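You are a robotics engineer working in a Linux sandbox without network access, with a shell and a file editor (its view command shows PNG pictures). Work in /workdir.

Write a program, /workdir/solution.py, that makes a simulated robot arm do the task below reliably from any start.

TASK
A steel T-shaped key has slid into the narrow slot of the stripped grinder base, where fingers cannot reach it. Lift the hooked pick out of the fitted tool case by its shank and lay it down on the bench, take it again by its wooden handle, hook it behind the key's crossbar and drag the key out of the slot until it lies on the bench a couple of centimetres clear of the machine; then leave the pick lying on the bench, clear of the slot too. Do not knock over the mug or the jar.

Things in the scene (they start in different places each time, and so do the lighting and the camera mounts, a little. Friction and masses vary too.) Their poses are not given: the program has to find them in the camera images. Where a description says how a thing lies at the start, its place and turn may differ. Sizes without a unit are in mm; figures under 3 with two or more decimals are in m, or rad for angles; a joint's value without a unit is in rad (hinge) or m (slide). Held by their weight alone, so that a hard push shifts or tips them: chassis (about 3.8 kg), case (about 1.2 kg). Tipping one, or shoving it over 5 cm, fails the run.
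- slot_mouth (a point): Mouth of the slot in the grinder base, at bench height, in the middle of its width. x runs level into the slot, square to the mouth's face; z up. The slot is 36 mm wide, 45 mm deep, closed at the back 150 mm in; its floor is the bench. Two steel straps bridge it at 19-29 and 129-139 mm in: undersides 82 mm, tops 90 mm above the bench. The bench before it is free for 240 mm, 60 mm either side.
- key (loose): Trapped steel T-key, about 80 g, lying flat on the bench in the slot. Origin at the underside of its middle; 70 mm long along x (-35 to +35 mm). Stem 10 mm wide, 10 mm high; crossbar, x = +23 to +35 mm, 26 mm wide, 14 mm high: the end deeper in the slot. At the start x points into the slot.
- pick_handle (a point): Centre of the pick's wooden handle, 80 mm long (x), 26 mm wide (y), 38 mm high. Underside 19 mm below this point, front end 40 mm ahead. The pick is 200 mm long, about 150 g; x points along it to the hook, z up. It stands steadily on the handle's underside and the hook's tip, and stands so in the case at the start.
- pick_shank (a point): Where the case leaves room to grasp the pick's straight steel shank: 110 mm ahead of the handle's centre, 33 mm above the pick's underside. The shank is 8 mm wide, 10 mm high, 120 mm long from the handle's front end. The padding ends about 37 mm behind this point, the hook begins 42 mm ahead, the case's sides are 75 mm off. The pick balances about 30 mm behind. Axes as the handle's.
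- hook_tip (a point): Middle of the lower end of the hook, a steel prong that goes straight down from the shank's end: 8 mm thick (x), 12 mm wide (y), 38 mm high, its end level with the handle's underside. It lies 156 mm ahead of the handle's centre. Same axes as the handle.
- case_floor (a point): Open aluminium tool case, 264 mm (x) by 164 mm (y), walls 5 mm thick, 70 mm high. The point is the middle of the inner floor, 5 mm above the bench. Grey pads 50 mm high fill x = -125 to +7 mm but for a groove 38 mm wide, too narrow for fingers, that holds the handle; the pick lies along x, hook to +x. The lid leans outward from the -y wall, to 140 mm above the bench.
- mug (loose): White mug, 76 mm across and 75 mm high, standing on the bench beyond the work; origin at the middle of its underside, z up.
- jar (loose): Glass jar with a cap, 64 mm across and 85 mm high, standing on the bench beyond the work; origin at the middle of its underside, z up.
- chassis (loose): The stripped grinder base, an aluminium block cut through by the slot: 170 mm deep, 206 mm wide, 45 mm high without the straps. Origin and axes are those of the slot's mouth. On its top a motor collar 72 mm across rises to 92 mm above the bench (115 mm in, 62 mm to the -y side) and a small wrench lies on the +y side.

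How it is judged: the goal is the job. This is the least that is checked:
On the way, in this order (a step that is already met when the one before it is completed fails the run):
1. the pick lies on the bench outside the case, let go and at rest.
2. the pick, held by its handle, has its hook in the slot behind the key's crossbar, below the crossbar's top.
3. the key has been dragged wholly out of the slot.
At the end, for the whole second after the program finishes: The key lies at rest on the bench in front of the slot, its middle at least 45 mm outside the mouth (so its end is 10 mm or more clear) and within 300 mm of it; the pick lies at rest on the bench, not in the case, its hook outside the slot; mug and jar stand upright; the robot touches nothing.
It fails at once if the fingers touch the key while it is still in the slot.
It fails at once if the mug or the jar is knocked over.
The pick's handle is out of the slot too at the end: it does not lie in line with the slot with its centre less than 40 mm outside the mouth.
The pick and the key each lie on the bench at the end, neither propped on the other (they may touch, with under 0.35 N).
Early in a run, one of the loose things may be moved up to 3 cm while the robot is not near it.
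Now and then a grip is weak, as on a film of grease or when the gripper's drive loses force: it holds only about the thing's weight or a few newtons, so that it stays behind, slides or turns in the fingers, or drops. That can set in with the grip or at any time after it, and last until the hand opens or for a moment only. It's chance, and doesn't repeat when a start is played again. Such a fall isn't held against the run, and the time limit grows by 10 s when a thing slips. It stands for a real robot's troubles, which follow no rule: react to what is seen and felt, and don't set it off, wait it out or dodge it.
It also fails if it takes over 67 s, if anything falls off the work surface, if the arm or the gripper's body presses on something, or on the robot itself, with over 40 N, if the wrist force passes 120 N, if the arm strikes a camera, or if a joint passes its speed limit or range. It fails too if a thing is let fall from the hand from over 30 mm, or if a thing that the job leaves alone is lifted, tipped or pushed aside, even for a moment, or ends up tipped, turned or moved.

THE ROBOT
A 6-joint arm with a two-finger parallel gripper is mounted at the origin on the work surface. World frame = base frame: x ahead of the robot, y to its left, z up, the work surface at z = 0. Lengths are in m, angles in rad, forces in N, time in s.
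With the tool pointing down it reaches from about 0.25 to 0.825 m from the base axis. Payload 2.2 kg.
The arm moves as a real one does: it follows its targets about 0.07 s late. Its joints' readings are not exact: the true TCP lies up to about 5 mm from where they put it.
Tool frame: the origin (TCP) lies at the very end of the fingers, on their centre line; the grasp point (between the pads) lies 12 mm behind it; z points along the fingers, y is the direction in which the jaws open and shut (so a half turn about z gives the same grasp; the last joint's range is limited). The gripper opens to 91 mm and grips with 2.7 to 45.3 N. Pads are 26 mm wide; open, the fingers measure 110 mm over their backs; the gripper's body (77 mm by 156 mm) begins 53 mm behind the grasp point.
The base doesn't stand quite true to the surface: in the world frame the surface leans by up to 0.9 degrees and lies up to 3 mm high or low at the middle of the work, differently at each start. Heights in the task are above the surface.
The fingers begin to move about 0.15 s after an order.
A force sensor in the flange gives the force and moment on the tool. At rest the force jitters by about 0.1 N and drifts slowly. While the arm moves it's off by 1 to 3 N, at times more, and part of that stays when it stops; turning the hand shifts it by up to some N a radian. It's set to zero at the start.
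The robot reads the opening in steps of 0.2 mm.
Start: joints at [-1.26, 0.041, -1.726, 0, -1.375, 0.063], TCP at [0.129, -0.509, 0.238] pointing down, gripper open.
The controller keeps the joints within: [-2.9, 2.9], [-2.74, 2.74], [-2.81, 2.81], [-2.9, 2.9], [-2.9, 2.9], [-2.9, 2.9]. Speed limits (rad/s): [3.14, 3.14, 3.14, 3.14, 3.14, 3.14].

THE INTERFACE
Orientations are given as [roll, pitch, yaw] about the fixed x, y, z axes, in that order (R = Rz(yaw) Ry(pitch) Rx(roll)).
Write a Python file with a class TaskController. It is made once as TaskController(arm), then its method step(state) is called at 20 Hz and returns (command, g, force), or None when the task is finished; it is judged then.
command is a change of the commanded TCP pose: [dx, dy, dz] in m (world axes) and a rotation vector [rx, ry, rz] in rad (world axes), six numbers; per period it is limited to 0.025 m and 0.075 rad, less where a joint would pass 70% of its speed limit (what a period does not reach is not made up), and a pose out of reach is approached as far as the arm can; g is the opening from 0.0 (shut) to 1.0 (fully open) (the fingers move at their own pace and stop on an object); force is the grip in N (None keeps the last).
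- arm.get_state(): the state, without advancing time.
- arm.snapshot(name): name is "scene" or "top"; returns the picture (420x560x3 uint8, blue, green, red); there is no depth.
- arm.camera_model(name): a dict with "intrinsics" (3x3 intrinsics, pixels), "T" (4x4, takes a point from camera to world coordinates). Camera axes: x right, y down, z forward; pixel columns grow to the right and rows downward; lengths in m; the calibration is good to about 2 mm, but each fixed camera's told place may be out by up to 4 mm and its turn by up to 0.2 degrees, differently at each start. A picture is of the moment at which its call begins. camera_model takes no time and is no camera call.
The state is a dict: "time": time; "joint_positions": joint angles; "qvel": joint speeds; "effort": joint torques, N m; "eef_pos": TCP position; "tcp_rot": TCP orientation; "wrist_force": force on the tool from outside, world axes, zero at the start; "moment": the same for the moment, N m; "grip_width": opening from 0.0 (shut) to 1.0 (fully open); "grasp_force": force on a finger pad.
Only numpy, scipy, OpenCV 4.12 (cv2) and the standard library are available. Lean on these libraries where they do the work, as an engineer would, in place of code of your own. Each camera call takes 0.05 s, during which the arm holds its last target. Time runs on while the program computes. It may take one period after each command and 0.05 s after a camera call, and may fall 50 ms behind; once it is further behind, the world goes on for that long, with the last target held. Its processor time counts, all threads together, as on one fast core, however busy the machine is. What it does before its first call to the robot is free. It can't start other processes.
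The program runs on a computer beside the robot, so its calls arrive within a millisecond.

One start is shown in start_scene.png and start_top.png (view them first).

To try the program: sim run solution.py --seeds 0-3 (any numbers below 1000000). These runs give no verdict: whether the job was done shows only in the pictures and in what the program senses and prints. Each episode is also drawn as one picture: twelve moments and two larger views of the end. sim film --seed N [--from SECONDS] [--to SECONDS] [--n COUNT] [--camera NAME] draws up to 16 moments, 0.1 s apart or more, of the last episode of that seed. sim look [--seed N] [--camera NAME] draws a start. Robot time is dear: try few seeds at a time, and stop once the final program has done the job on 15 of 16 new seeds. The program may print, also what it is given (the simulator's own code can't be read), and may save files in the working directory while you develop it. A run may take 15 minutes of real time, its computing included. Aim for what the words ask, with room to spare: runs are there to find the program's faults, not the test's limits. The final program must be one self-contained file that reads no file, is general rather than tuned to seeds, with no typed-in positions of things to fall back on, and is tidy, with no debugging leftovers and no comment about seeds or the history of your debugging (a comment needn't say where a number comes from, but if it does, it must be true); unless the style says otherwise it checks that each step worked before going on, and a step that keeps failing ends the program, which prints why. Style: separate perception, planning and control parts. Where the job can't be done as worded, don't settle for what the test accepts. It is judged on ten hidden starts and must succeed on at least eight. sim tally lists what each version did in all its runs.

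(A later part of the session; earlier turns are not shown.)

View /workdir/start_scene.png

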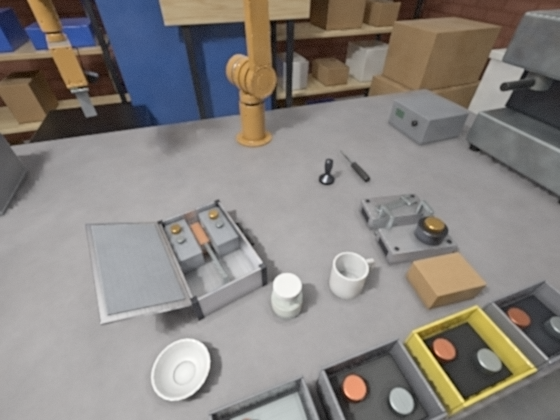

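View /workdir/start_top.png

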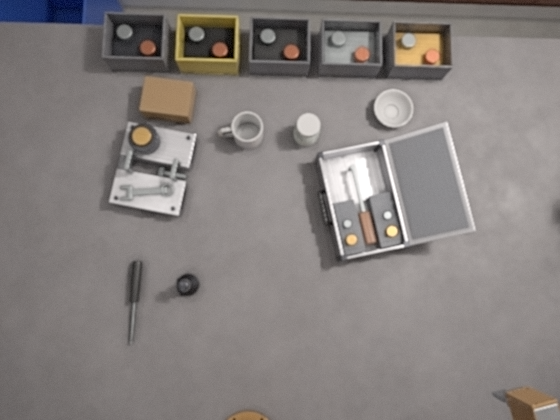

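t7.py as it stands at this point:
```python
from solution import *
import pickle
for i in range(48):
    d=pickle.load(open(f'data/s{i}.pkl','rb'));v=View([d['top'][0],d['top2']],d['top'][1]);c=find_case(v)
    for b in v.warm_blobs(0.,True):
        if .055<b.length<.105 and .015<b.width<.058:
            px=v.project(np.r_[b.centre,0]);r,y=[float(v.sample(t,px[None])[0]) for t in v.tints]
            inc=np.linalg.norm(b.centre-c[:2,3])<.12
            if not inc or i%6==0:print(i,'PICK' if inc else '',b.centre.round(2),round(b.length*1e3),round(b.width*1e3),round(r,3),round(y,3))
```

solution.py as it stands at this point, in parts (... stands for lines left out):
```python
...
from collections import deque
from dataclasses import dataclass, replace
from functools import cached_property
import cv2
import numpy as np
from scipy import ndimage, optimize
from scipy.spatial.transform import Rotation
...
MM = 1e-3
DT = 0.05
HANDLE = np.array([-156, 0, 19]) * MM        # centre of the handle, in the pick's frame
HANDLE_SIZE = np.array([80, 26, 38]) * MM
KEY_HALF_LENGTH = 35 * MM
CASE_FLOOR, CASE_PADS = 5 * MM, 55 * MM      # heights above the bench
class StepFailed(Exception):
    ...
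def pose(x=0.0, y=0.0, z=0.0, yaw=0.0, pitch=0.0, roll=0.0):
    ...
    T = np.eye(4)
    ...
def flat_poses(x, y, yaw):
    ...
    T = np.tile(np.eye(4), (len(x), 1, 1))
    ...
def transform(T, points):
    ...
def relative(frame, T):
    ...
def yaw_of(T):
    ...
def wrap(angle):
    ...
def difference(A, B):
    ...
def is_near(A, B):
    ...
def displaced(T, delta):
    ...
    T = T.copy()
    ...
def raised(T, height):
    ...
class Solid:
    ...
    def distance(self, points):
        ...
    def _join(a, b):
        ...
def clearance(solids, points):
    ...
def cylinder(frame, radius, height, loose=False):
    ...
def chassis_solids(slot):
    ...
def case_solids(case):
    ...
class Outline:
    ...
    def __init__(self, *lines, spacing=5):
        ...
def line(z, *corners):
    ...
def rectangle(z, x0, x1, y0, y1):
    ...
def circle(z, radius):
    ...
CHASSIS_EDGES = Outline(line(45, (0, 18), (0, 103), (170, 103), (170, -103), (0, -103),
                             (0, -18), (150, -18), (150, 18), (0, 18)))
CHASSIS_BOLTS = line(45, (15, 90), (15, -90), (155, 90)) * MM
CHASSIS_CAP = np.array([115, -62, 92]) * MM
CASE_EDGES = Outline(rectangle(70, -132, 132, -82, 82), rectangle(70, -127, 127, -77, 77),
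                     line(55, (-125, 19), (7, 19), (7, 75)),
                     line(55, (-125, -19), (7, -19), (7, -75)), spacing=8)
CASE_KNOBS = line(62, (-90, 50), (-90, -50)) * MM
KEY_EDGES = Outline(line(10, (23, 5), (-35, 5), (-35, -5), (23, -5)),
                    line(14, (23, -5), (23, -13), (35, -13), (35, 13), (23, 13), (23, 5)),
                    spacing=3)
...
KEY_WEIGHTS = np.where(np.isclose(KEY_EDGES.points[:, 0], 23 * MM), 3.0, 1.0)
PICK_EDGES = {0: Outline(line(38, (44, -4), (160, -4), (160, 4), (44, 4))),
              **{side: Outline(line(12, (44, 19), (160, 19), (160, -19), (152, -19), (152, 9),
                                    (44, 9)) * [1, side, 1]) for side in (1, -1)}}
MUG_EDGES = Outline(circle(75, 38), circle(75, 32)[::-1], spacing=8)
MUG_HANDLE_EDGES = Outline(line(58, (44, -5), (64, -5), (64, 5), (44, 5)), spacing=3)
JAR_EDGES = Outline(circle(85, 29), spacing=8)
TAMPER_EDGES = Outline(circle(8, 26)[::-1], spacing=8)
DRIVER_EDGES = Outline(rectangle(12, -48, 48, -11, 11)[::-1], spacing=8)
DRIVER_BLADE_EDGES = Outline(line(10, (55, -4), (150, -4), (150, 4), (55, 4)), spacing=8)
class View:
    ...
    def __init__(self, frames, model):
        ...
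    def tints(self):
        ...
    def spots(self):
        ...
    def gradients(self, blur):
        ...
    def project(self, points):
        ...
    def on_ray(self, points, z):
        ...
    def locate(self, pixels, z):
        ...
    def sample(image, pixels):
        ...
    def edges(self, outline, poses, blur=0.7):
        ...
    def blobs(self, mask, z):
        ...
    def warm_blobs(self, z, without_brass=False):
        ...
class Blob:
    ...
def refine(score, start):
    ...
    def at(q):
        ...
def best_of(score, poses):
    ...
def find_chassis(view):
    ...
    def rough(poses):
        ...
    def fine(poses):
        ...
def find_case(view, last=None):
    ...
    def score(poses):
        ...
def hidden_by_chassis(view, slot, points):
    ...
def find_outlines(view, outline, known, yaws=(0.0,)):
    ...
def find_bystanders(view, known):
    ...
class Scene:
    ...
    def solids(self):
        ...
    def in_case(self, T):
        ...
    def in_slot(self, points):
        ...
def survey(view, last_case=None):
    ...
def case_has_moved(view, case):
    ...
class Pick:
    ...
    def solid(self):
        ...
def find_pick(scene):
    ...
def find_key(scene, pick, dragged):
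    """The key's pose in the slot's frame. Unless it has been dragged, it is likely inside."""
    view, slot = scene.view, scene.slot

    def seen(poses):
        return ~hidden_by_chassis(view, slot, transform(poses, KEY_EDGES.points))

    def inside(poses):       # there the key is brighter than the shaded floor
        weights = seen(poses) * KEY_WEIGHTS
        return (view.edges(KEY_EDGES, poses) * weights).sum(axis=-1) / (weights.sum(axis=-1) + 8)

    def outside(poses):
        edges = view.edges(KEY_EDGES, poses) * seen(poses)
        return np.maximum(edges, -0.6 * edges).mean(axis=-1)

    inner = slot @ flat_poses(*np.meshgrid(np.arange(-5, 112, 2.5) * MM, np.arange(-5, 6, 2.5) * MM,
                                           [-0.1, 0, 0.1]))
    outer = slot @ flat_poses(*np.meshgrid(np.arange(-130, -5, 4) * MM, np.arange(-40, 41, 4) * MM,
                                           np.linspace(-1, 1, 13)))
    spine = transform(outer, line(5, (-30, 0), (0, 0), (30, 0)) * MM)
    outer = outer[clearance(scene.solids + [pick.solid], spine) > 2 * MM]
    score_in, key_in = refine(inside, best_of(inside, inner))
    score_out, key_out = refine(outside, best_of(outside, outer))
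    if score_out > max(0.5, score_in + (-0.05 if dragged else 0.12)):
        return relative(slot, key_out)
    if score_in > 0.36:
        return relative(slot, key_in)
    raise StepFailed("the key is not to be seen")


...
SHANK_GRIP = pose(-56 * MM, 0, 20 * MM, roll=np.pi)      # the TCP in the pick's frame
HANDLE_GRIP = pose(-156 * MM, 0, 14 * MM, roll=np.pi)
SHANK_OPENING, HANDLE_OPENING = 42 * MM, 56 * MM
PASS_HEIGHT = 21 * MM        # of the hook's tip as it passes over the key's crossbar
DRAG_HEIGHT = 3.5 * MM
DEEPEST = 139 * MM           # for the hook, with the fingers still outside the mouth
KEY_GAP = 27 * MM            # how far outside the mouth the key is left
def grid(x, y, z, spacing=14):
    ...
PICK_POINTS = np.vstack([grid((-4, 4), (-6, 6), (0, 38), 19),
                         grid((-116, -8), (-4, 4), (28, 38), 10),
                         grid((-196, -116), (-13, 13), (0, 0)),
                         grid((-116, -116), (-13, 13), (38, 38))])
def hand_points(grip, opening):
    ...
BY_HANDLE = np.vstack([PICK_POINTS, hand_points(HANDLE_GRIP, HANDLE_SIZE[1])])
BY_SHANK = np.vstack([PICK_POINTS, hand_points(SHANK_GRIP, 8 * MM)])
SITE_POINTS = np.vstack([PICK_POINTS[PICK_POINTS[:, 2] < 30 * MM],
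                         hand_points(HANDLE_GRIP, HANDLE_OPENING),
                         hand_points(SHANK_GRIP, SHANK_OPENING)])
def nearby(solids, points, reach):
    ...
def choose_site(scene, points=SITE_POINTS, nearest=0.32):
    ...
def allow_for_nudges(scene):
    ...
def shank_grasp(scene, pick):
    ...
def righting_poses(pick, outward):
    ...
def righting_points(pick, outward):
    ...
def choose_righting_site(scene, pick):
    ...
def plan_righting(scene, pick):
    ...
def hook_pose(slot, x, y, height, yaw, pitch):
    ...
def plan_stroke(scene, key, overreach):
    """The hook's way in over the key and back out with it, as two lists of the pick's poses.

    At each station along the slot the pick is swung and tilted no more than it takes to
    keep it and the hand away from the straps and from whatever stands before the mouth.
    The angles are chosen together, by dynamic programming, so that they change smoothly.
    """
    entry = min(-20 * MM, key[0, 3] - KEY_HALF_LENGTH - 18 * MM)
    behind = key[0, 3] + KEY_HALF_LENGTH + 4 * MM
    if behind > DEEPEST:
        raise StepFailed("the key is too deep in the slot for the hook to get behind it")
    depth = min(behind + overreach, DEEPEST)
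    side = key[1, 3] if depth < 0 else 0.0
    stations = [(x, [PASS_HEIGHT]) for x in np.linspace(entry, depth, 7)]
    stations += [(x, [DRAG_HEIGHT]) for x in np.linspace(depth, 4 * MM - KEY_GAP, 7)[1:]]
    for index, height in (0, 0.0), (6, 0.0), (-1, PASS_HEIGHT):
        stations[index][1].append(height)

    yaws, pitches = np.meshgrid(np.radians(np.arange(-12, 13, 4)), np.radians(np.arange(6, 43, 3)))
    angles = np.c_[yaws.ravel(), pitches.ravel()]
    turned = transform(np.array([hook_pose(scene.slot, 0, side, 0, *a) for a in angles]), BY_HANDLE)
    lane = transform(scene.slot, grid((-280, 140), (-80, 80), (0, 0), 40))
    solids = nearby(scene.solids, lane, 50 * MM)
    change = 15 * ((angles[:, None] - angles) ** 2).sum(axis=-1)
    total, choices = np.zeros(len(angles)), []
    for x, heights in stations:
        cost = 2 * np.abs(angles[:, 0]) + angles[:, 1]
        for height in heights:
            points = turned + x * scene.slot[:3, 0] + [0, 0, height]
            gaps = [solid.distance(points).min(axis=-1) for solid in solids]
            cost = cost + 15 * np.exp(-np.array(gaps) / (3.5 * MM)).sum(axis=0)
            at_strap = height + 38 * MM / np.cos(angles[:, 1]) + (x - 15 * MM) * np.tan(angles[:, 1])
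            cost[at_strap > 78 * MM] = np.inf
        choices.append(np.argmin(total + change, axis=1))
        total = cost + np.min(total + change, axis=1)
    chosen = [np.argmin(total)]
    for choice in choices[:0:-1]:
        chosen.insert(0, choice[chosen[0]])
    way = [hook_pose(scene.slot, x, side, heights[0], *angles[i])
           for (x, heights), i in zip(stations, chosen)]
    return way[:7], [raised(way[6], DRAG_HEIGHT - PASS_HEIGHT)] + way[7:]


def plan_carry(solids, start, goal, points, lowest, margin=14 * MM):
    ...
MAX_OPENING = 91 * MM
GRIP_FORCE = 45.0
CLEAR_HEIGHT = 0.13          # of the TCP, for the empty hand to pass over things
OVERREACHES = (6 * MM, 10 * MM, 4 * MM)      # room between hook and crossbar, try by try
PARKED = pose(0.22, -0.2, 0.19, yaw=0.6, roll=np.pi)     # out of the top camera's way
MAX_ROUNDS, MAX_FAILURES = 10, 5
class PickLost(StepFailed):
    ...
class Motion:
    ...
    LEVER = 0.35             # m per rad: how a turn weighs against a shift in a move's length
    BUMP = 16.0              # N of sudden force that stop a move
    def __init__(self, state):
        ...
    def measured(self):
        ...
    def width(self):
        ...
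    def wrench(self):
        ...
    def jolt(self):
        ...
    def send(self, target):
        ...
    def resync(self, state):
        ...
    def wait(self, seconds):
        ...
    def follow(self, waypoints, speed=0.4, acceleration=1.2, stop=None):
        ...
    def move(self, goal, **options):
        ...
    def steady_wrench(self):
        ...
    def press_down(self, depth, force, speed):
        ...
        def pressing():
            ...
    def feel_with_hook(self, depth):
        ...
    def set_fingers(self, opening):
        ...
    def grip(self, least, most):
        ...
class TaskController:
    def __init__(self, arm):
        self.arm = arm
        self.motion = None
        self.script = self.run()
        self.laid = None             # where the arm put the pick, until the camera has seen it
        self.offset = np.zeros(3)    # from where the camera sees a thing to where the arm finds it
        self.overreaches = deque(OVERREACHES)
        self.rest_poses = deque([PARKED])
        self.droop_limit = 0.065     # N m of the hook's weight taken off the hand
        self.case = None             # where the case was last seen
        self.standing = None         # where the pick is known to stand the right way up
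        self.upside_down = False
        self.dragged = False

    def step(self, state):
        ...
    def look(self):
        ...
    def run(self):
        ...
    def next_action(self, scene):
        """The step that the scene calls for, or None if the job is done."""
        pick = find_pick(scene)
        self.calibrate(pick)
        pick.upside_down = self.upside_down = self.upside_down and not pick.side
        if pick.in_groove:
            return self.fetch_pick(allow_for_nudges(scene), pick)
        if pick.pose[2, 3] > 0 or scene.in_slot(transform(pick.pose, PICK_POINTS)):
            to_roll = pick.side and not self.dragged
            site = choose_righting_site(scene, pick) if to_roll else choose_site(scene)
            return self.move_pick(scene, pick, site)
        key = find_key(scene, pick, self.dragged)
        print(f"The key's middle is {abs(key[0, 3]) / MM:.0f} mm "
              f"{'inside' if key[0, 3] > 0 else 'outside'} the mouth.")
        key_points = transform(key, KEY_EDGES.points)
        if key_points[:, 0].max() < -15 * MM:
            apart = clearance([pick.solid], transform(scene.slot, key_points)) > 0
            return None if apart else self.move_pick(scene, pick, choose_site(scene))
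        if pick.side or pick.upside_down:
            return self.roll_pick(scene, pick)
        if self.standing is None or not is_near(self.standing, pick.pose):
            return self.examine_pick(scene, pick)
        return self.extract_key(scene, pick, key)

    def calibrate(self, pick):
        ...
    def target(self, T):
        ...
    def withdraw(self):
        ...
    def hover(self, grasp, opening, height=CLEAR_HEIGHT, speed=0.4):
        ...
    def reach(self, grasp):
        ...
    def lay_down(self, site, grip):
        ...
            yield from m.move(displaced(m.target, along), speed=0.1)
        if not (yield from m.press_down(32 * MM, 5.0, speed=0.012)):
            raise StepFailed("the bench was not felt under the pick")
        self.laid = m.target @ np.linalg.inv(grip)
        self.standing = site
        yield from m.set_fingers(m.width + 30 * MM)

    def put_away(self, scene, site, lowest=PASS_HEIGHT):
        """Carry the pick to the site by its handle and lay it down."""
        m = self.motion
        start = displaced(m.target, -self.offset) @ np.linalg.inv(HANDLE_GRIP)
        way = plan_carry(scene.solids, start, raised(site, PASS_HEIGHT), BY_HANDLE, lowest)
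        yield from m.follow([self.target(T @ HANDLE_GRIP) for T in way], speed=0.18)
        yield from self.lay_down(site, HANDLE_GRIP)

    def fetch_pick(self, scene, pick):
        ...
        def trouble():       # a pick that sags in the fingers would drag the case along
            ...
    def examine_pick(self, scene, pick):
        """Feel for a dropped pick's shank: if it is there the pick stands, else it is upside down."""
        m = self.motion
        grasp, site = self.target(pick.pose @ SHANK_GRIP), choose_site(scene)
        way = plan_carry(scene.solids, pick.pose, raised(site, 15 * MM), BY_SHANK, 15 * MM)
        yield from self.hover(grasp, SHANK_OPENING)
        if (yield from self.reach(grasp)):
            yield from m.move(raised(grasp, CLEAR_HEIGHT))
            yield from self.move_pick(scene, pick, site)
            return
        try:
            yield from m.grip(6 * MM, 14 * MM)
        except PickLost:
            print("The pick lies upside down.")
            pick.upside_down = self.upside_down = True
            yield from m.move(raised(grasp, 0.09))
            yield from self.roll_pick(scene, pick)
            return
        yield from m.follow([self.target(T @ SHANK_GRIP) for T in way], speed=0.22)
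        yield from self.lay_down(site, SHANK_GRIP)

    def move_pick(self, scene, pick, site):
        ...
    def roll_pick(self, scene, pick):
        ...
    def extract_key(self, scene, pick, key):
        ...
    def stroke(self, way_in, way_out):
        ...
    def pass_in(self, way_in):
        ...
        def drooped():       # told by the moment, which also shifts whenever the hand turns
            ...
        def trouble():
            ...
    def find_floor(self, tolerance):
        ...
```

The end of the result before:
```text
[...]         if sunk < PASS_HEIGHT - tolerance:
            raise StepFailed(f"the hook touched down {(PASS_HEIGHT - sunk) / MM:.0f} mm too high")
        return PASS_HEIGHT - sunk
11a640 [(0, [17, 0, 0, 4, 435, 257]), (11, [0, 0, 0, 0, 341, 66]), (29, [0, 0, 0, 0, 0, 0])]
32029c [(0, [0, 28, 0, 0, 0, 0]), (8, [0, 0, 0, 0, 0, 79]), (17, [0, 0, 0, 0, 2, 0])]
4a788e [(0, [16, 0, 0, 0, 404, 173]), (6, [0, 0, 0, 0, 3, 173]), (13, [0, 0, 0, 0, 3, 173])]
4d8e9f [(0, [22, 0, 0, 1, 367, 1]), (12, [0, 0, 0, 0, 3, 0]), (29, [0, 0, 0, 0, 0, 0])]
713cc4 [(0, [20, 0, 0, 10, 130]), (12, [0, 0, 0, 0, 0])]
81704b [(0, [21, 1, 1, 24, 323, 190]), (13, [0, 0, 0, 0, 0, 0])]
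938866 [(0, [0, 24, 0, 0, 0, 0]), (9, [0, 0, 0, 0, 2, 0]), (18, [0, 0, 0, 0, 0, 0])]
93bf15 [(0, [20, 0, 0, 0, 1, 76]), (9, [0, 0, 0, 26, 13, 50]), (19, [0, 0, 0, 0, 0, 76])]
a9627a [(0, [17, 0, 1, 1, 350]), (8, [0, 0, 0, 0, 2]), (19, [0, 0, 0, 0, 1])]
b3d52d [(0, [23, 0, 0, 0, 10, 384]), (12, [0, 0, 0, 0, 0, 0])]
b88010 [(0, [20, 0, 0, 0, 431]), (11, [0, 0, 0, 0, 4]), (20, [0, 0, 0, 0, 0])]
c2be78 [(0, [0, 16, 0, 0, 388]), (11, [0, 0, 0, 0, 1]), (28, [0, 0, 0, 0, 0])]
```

```bash
cd /workdir; cat > t10.py <<'E'
from solution import *
import pickle
o=[]
for i in range(48):
    d=pickle.load(open(f'data/s{i}.pkl','rb'));sc=survey(View([d['top'][0],d['top2']],d['top'][1]));v=sc.view
    P=sc.slot@flat_poses(*np.meshgrid(np.arange(-85,-45,3)*MM,np.arange(-15,16,3)*MM,np.linspace(-.35,.35,7)))
    e=v.edges(KEY_EDGES,P);o.append(np.maximum(e,-.6*e).mean(-1).max())
print(np.sort(o).round(2))
E
python3 t10.py
python3 - <<'E'
s=open('solution.py').read()
def rep(a,b,n=1):
    global s
    assert s.count(a)==n,(s.count(a),a); s=s.replace(a,b)
rep('''        return np.maximum(edges, -0.6 * edges).mean(axis=-1)
''','''        local = relative(slot, poses)
        as_left = ((np.abs(local[:, 0, 3] + 65 * MM) < 20 * MM) & (np.abs(local[:, 1, 3]) < 15 * MM)
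                   & (local[:, 0, 0] > 0.93))
        return np.maximum(edges, -0.6 * edges).mean(axis=-1) + 0.1 * dragged * as_left
''')
rep('''"""The key's pose in the slot's frame. Unless it has been dragged, it is likely inside."""''','''"""The key's pose in the slot's frame.

    Faint matches are settled by what is likely: inside at first, where it was left once dragged.
    """''')
rep("(-0.05 if dragged else 0.12)","(0 if dragged else 0.12)")
rep('''            apart = clearance([pick.solid], transform(scene.slot, key_points)) > 0
            return None if apart else self.move_pick(scene, pick, choose_site(scene))
''','''            lies_free = (clearance([pick.solid], transform(scene.slot, key_points)) > 0
                         and clearance(scene.fixtures, transform(pick.pose, PICK_POINTS)) > 0)
            return None if lies_free else self.move_pick(scene, pick, choose_site(scene))
''')
rep('"""Feel for a dropped pick\'s shank: if it is there the pick stands, else it is upside down."""','"""Feel for a dropped pick\'s shank: if it is not there, the pick is upside down."""')
rep('''            at_strap = height + 38 * MM / np.cos(angles[:, 1]) + (x - 15 * MM) * np.tan(angles[:, 1])
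''','''            at_strap = height + 38 * MM / np.cos(pitch) + (x - 15 * MM) * np.tan(pitch)
''')
rep('''    angles = np.c_[yaws.ravel(), pitches.ravel()]
''','''    yaw, pitch = yaws.ravel(), pitches.ravel()
    angles = np.c_[yaw, pitch]
''')
rep("cost = 2 * np.abs(angles[:, 0]) + angles[:, 1]","cost = 2 * np.abs(yaw) + pitch")
rep("def put_away(self, scene, site, lowest=PASS_HEIGHT):","def put_away(self, scene, site):")
rep("BY_HANDLE, lowest)","BY_HANDLE, PASS_HEIGHT)")
rep("        self.rest_poses = deque([PARKED])\n","        self.rest_poses = deque([PARKED])    # the start pose is added as a second choice\n")
open('solution.py','w').write(s)
E
sim run solution.py --seeds 100-107 > f1.log; cat f1.log
```

```text
[0.06 0.06 0.06 0.07 0.07 0.07 0.07 0.07 0.08 0.08 0.08 0.08 0.08 0.09
 0.09 0.09 0.09 0.09 0.09 0.1  0.11 0.11 0.14 0.15 0.16 0.16 0.16 0.16
 0.17 0.17 0.17 0.17 0.17 0.17 0.18 0.18 0.19 0.19 0.2  0.2  0.2  0.2
 0.21 0.21 0.21 0.25 0.29 0.31]
seed 100: ran (48.78 s, 2.13 s of it while the program computed)
  peaks (forces smoothed over 0.04 s; joint_speed as a share of its limit): {'wrist_N': 9.96, 'joint_speed': 0.42}
  printed:
    At 4.3 s: the grip on the shank gave way, so the pick was put back.
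    The key's middle is 60 mm inside the mouth.
    At 27.3 s: the grip on the handle gave way.
    The key's middle is 60 mm inside the mouth.
    The key's middle is 62 mm outside the mouth.
    Done: the key is out of the slot and the pick lies on the bench.
seed 101: ran (31.11 s, 1.26 s of it while the program computed)
  peaks (forces smoothed over 0.04 s; joint_speed as a share of its limit): {'wrist_N': 18.66, 'joint_speed': 0.42}
  printed:
    The key's middle is 46 mm inside the mouth.
    The key's middle is 64 mm outside the mouth.
    Done: the key is out of the slot and the pick lies on the bench.
seed 102: ran (29.27 s, 1.23 s of it while the program computed)
  peaks (forces smoothed over 0.04 s; joint_speed as a share of its limit): {'wrist_N': 14.0, 'joint_speed': 0.42}
  printed:
    The key's middle is 54 mm inside the mouth.
    The key's middle is 62 mm outside the mouth.
    Done: the key is out of the slot and the pick lies on the bench.
seed 103: ran (31.97 s, 1.27 s of it while the program computed)
  peaks (forces smoothed over 0.04 s; joint_speed as a share of its limit): {'wrist_N': 10.45, 'joint_speed': 0.41}
  printed:
    The key's middle is 58 mm inside the mouth.
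    The key's middle is 62 mm outside the mouth.
    Done: the key is out of the slot and the pick lies on the bench.
seed 104: ran (30.92 s, 1.22 s of it while the program computed)
  peaks (forces smoothed over 0.04 s; joint_speed as a share of its limit): {'wrist_N': 12.36, 'joint_speed': 0.46}
  printed:
    The key's middle is 48 mm inside the mouth.
    The key's middle is 66 mm outside the mouth.
    Done: the key is out of the slot and the pick lies on the bench.
seed 105: ran (61.67 s, 2.72 s of it while the program computed)
  peaks (forces smoothed over 0.04 s; joint_speed as a share of its limit): {'wrist_N': 16.82, 'joint_speed': 0.41}
  printed:
    At 4.2 s: the grip on the shank gave way, so the pick was put back.
    The key's middle is 49 mm inside the mouth.
    At 26.4 s: the grip on the handle gave way.
    The key's middle is 48 mm inside the mouth.
    At 40.4 s: the grip on the handle gave way.
    The key's middle is 48 mm inside the mouth.
    The key's middle is 60 mm outside the mouth.
    Done: the key is out of the slot and the pick lies on the bench.
seed 106: ran (30.81 s, 1.26 s of it while the program computed)
  peaks (forces smoothed over 0.04 s; joint_speed as a share of its limit): {'wrist_N': 10.08, 'joint_speed': 0.43}
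  printed:
    The key's middle is 60 mm inside the mouth.
    The key's middle is 59 mm outside the mouth.
    Done: the key is out of the slot and the pick lies on the bench.
seed 107: ran (19.21 s, 1.76 s of it while the program computed)
  peaks (forces smoothed over 0.04 s; joint_speed as a share of its limit): {'wrist_N': 8.58, 'joint_speed': 0.39}
  printed:
    At 5.2 s: the grip on the shank gave way, so the pick was put back.
    At 7.3 s: there is no room on the bench to lay the pick down.
    At 9.9 s: there is no room on the bench to lay the pick down.
    At 12.6 s: there is no room on the bench to lay the pick down.
    At 15.3 s: there is no room on the bench to lay the pick down.
    Giving up: the steps keep failing.
seed 100 drawn, picture: /workdir/pics/film_93_100.png
seed 101 drawn, picture: /workdir/pics/film_93_101.png
seed 102 drawn, picture: /workdir/pics/film_93_102.png
seed 103 drawn, picture: /workdir/pics/film_93_103.png
seed 104 drawn, picture: /workdir/pics/film_93_104.png
seed 105 drawn, picture: /workdir/pics/film_93_105.png
seed 106 drawn, picture: /workdir/pics/film_93_106.png
seed 107 drawn, picture: /workdir/pics/film_93_107.png
8 run
```

View /workdir/pics/film_93_107.png

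```bash
cd /workdir; cat > ends.py <<'E'
import cv2,sys,glob,numpy as np,os
o=[]
for s in sys.argv[1:]:
    f=max(glob.glob(f'pics/film_*_{s}.png'),key=os.path.getmtime);im=cv2.imread(f);e=im[675:].copy();a=np.hstack([e[60:380,40:560],e[120:400,640:1120].repeat(1,0)[np.r_[0:280,[279]*40]]])
    cv2.putText(a,s,(5,25),0,.8,(0,255,255),2);o.append(a)
cv2.imwrite('a.png',np.vstack([np.hstack(o[i:i+2]) for i in range(0,len(o),2)]))
E
python3 ends.py 100 101 102 103 104 105 106 107
```

View /workdir/a.png

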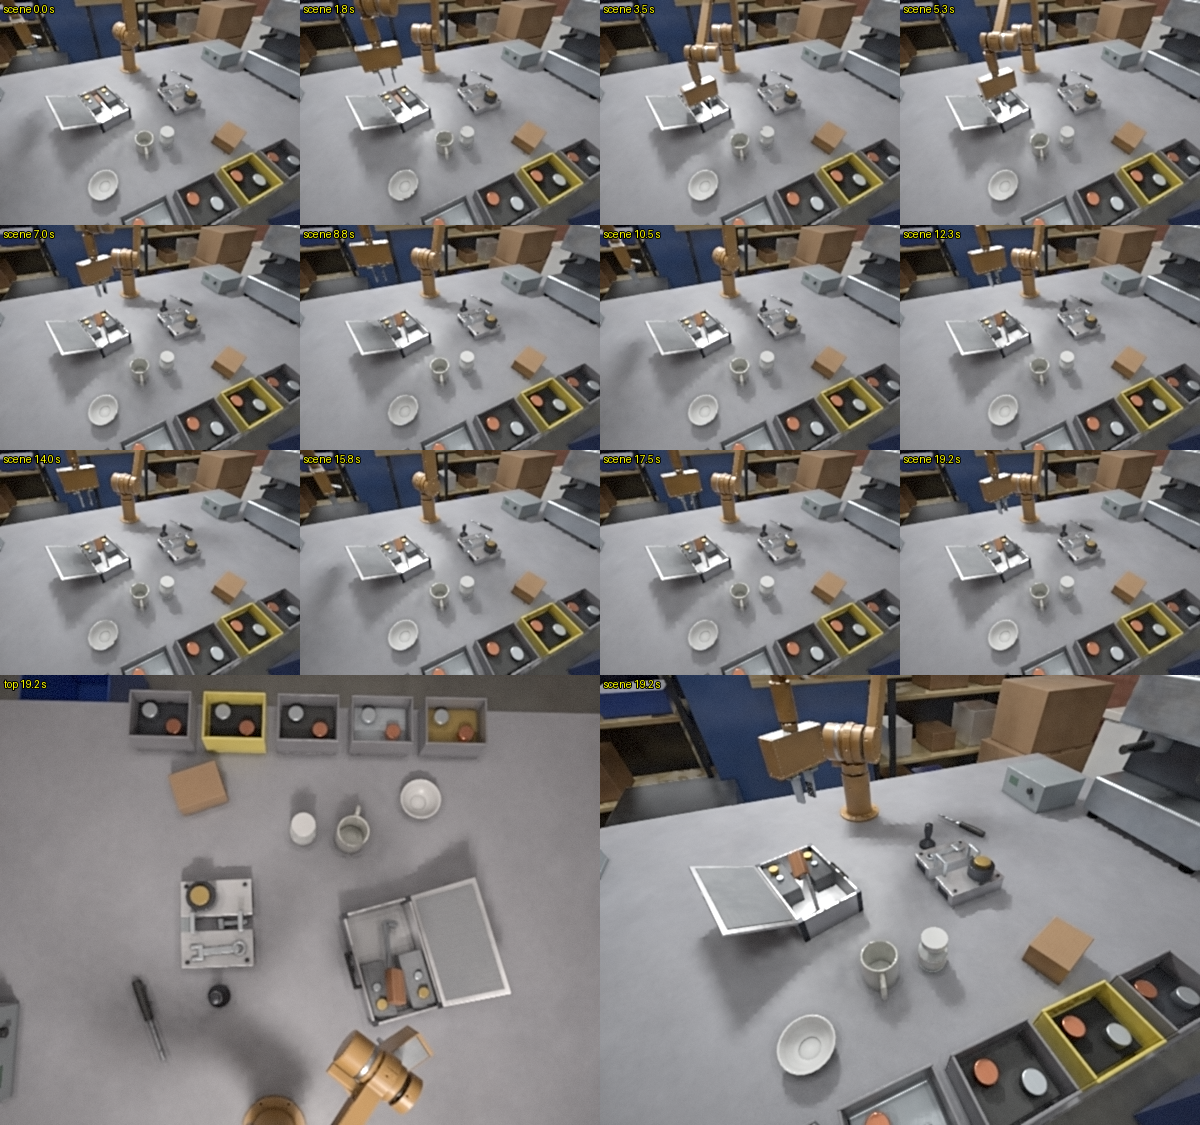

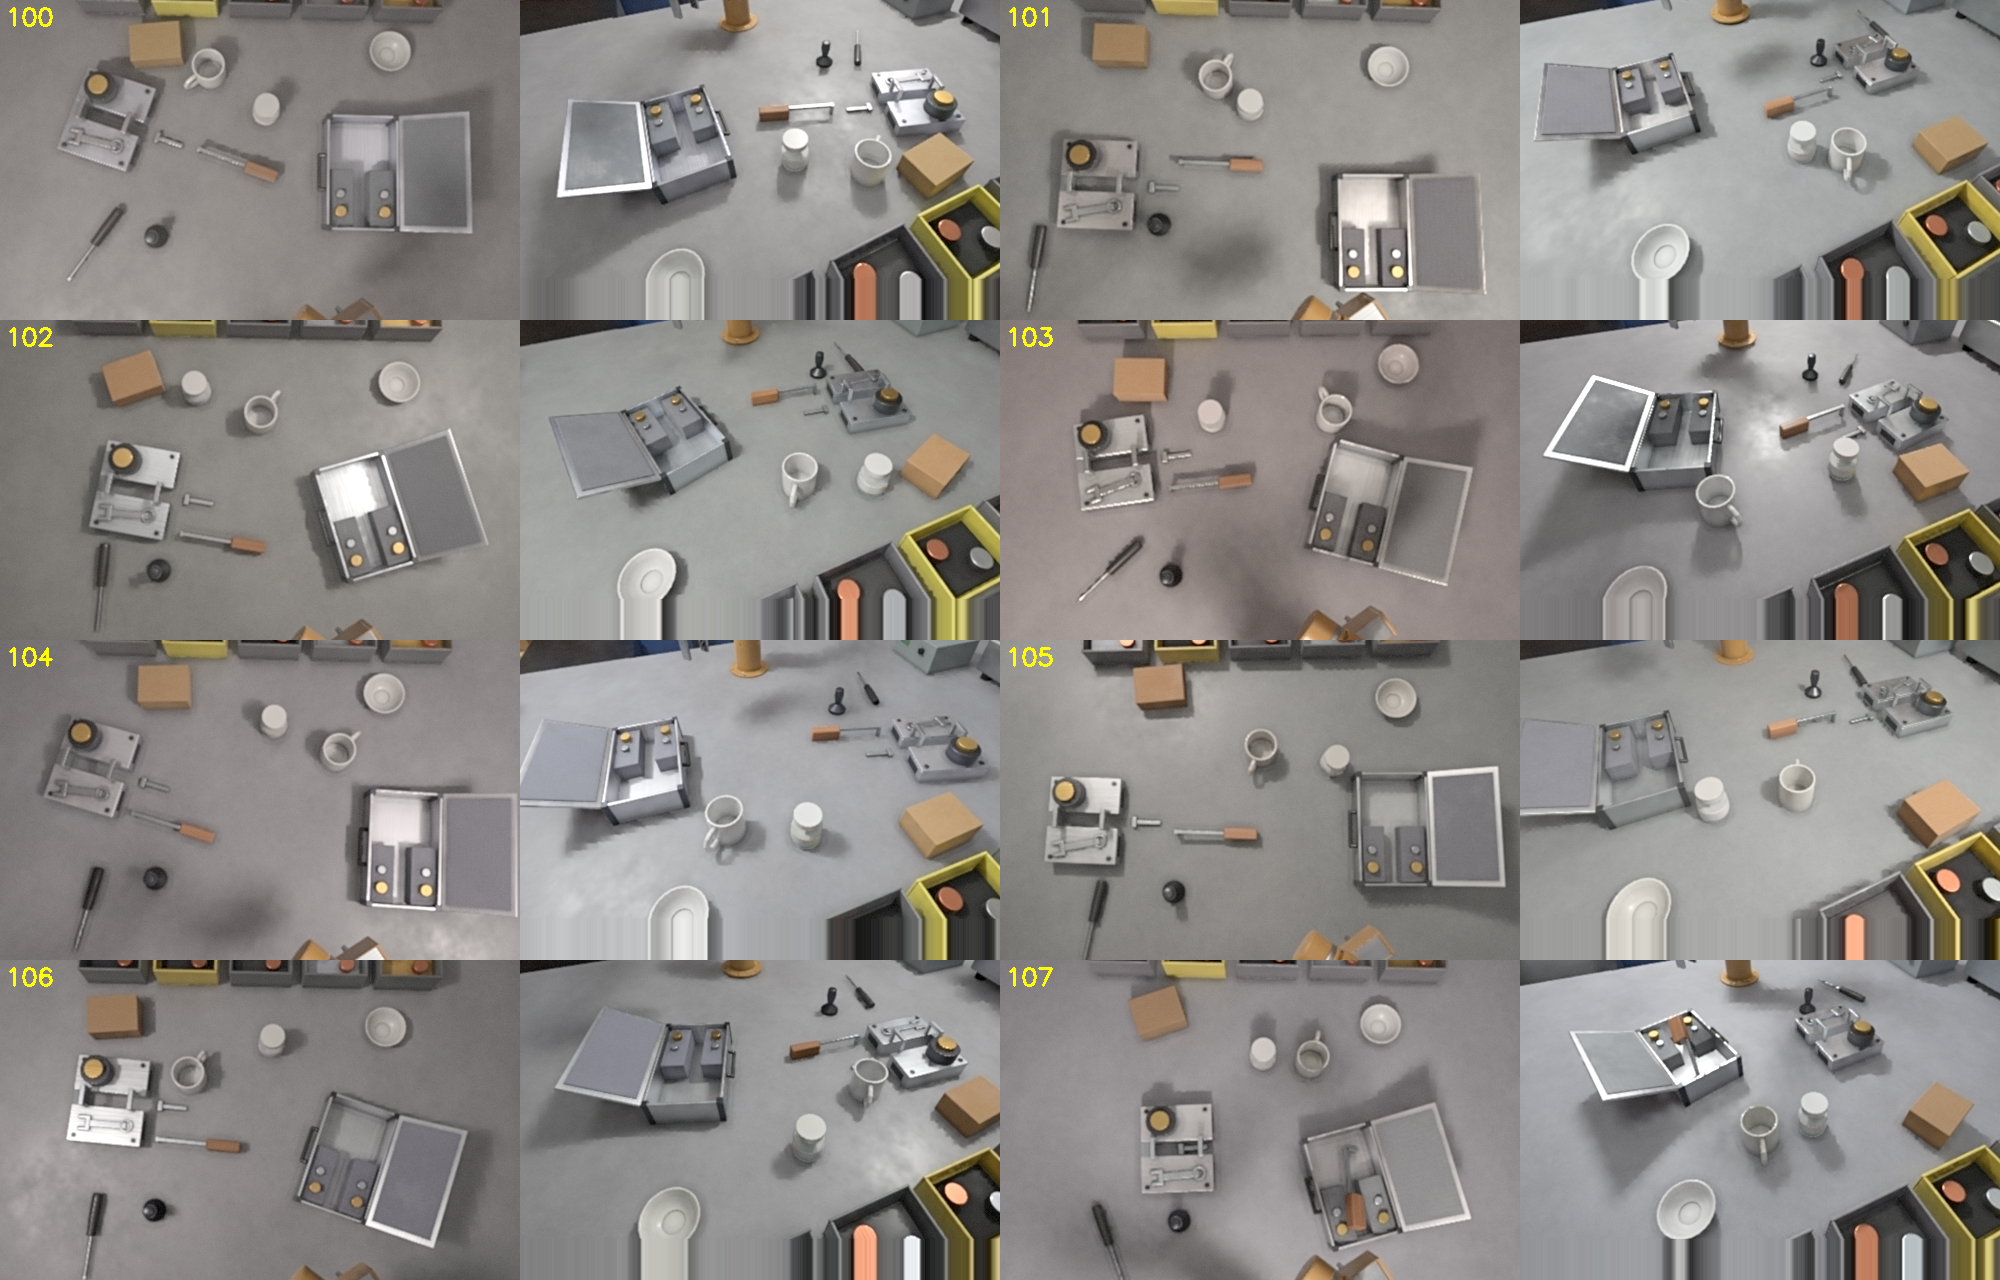

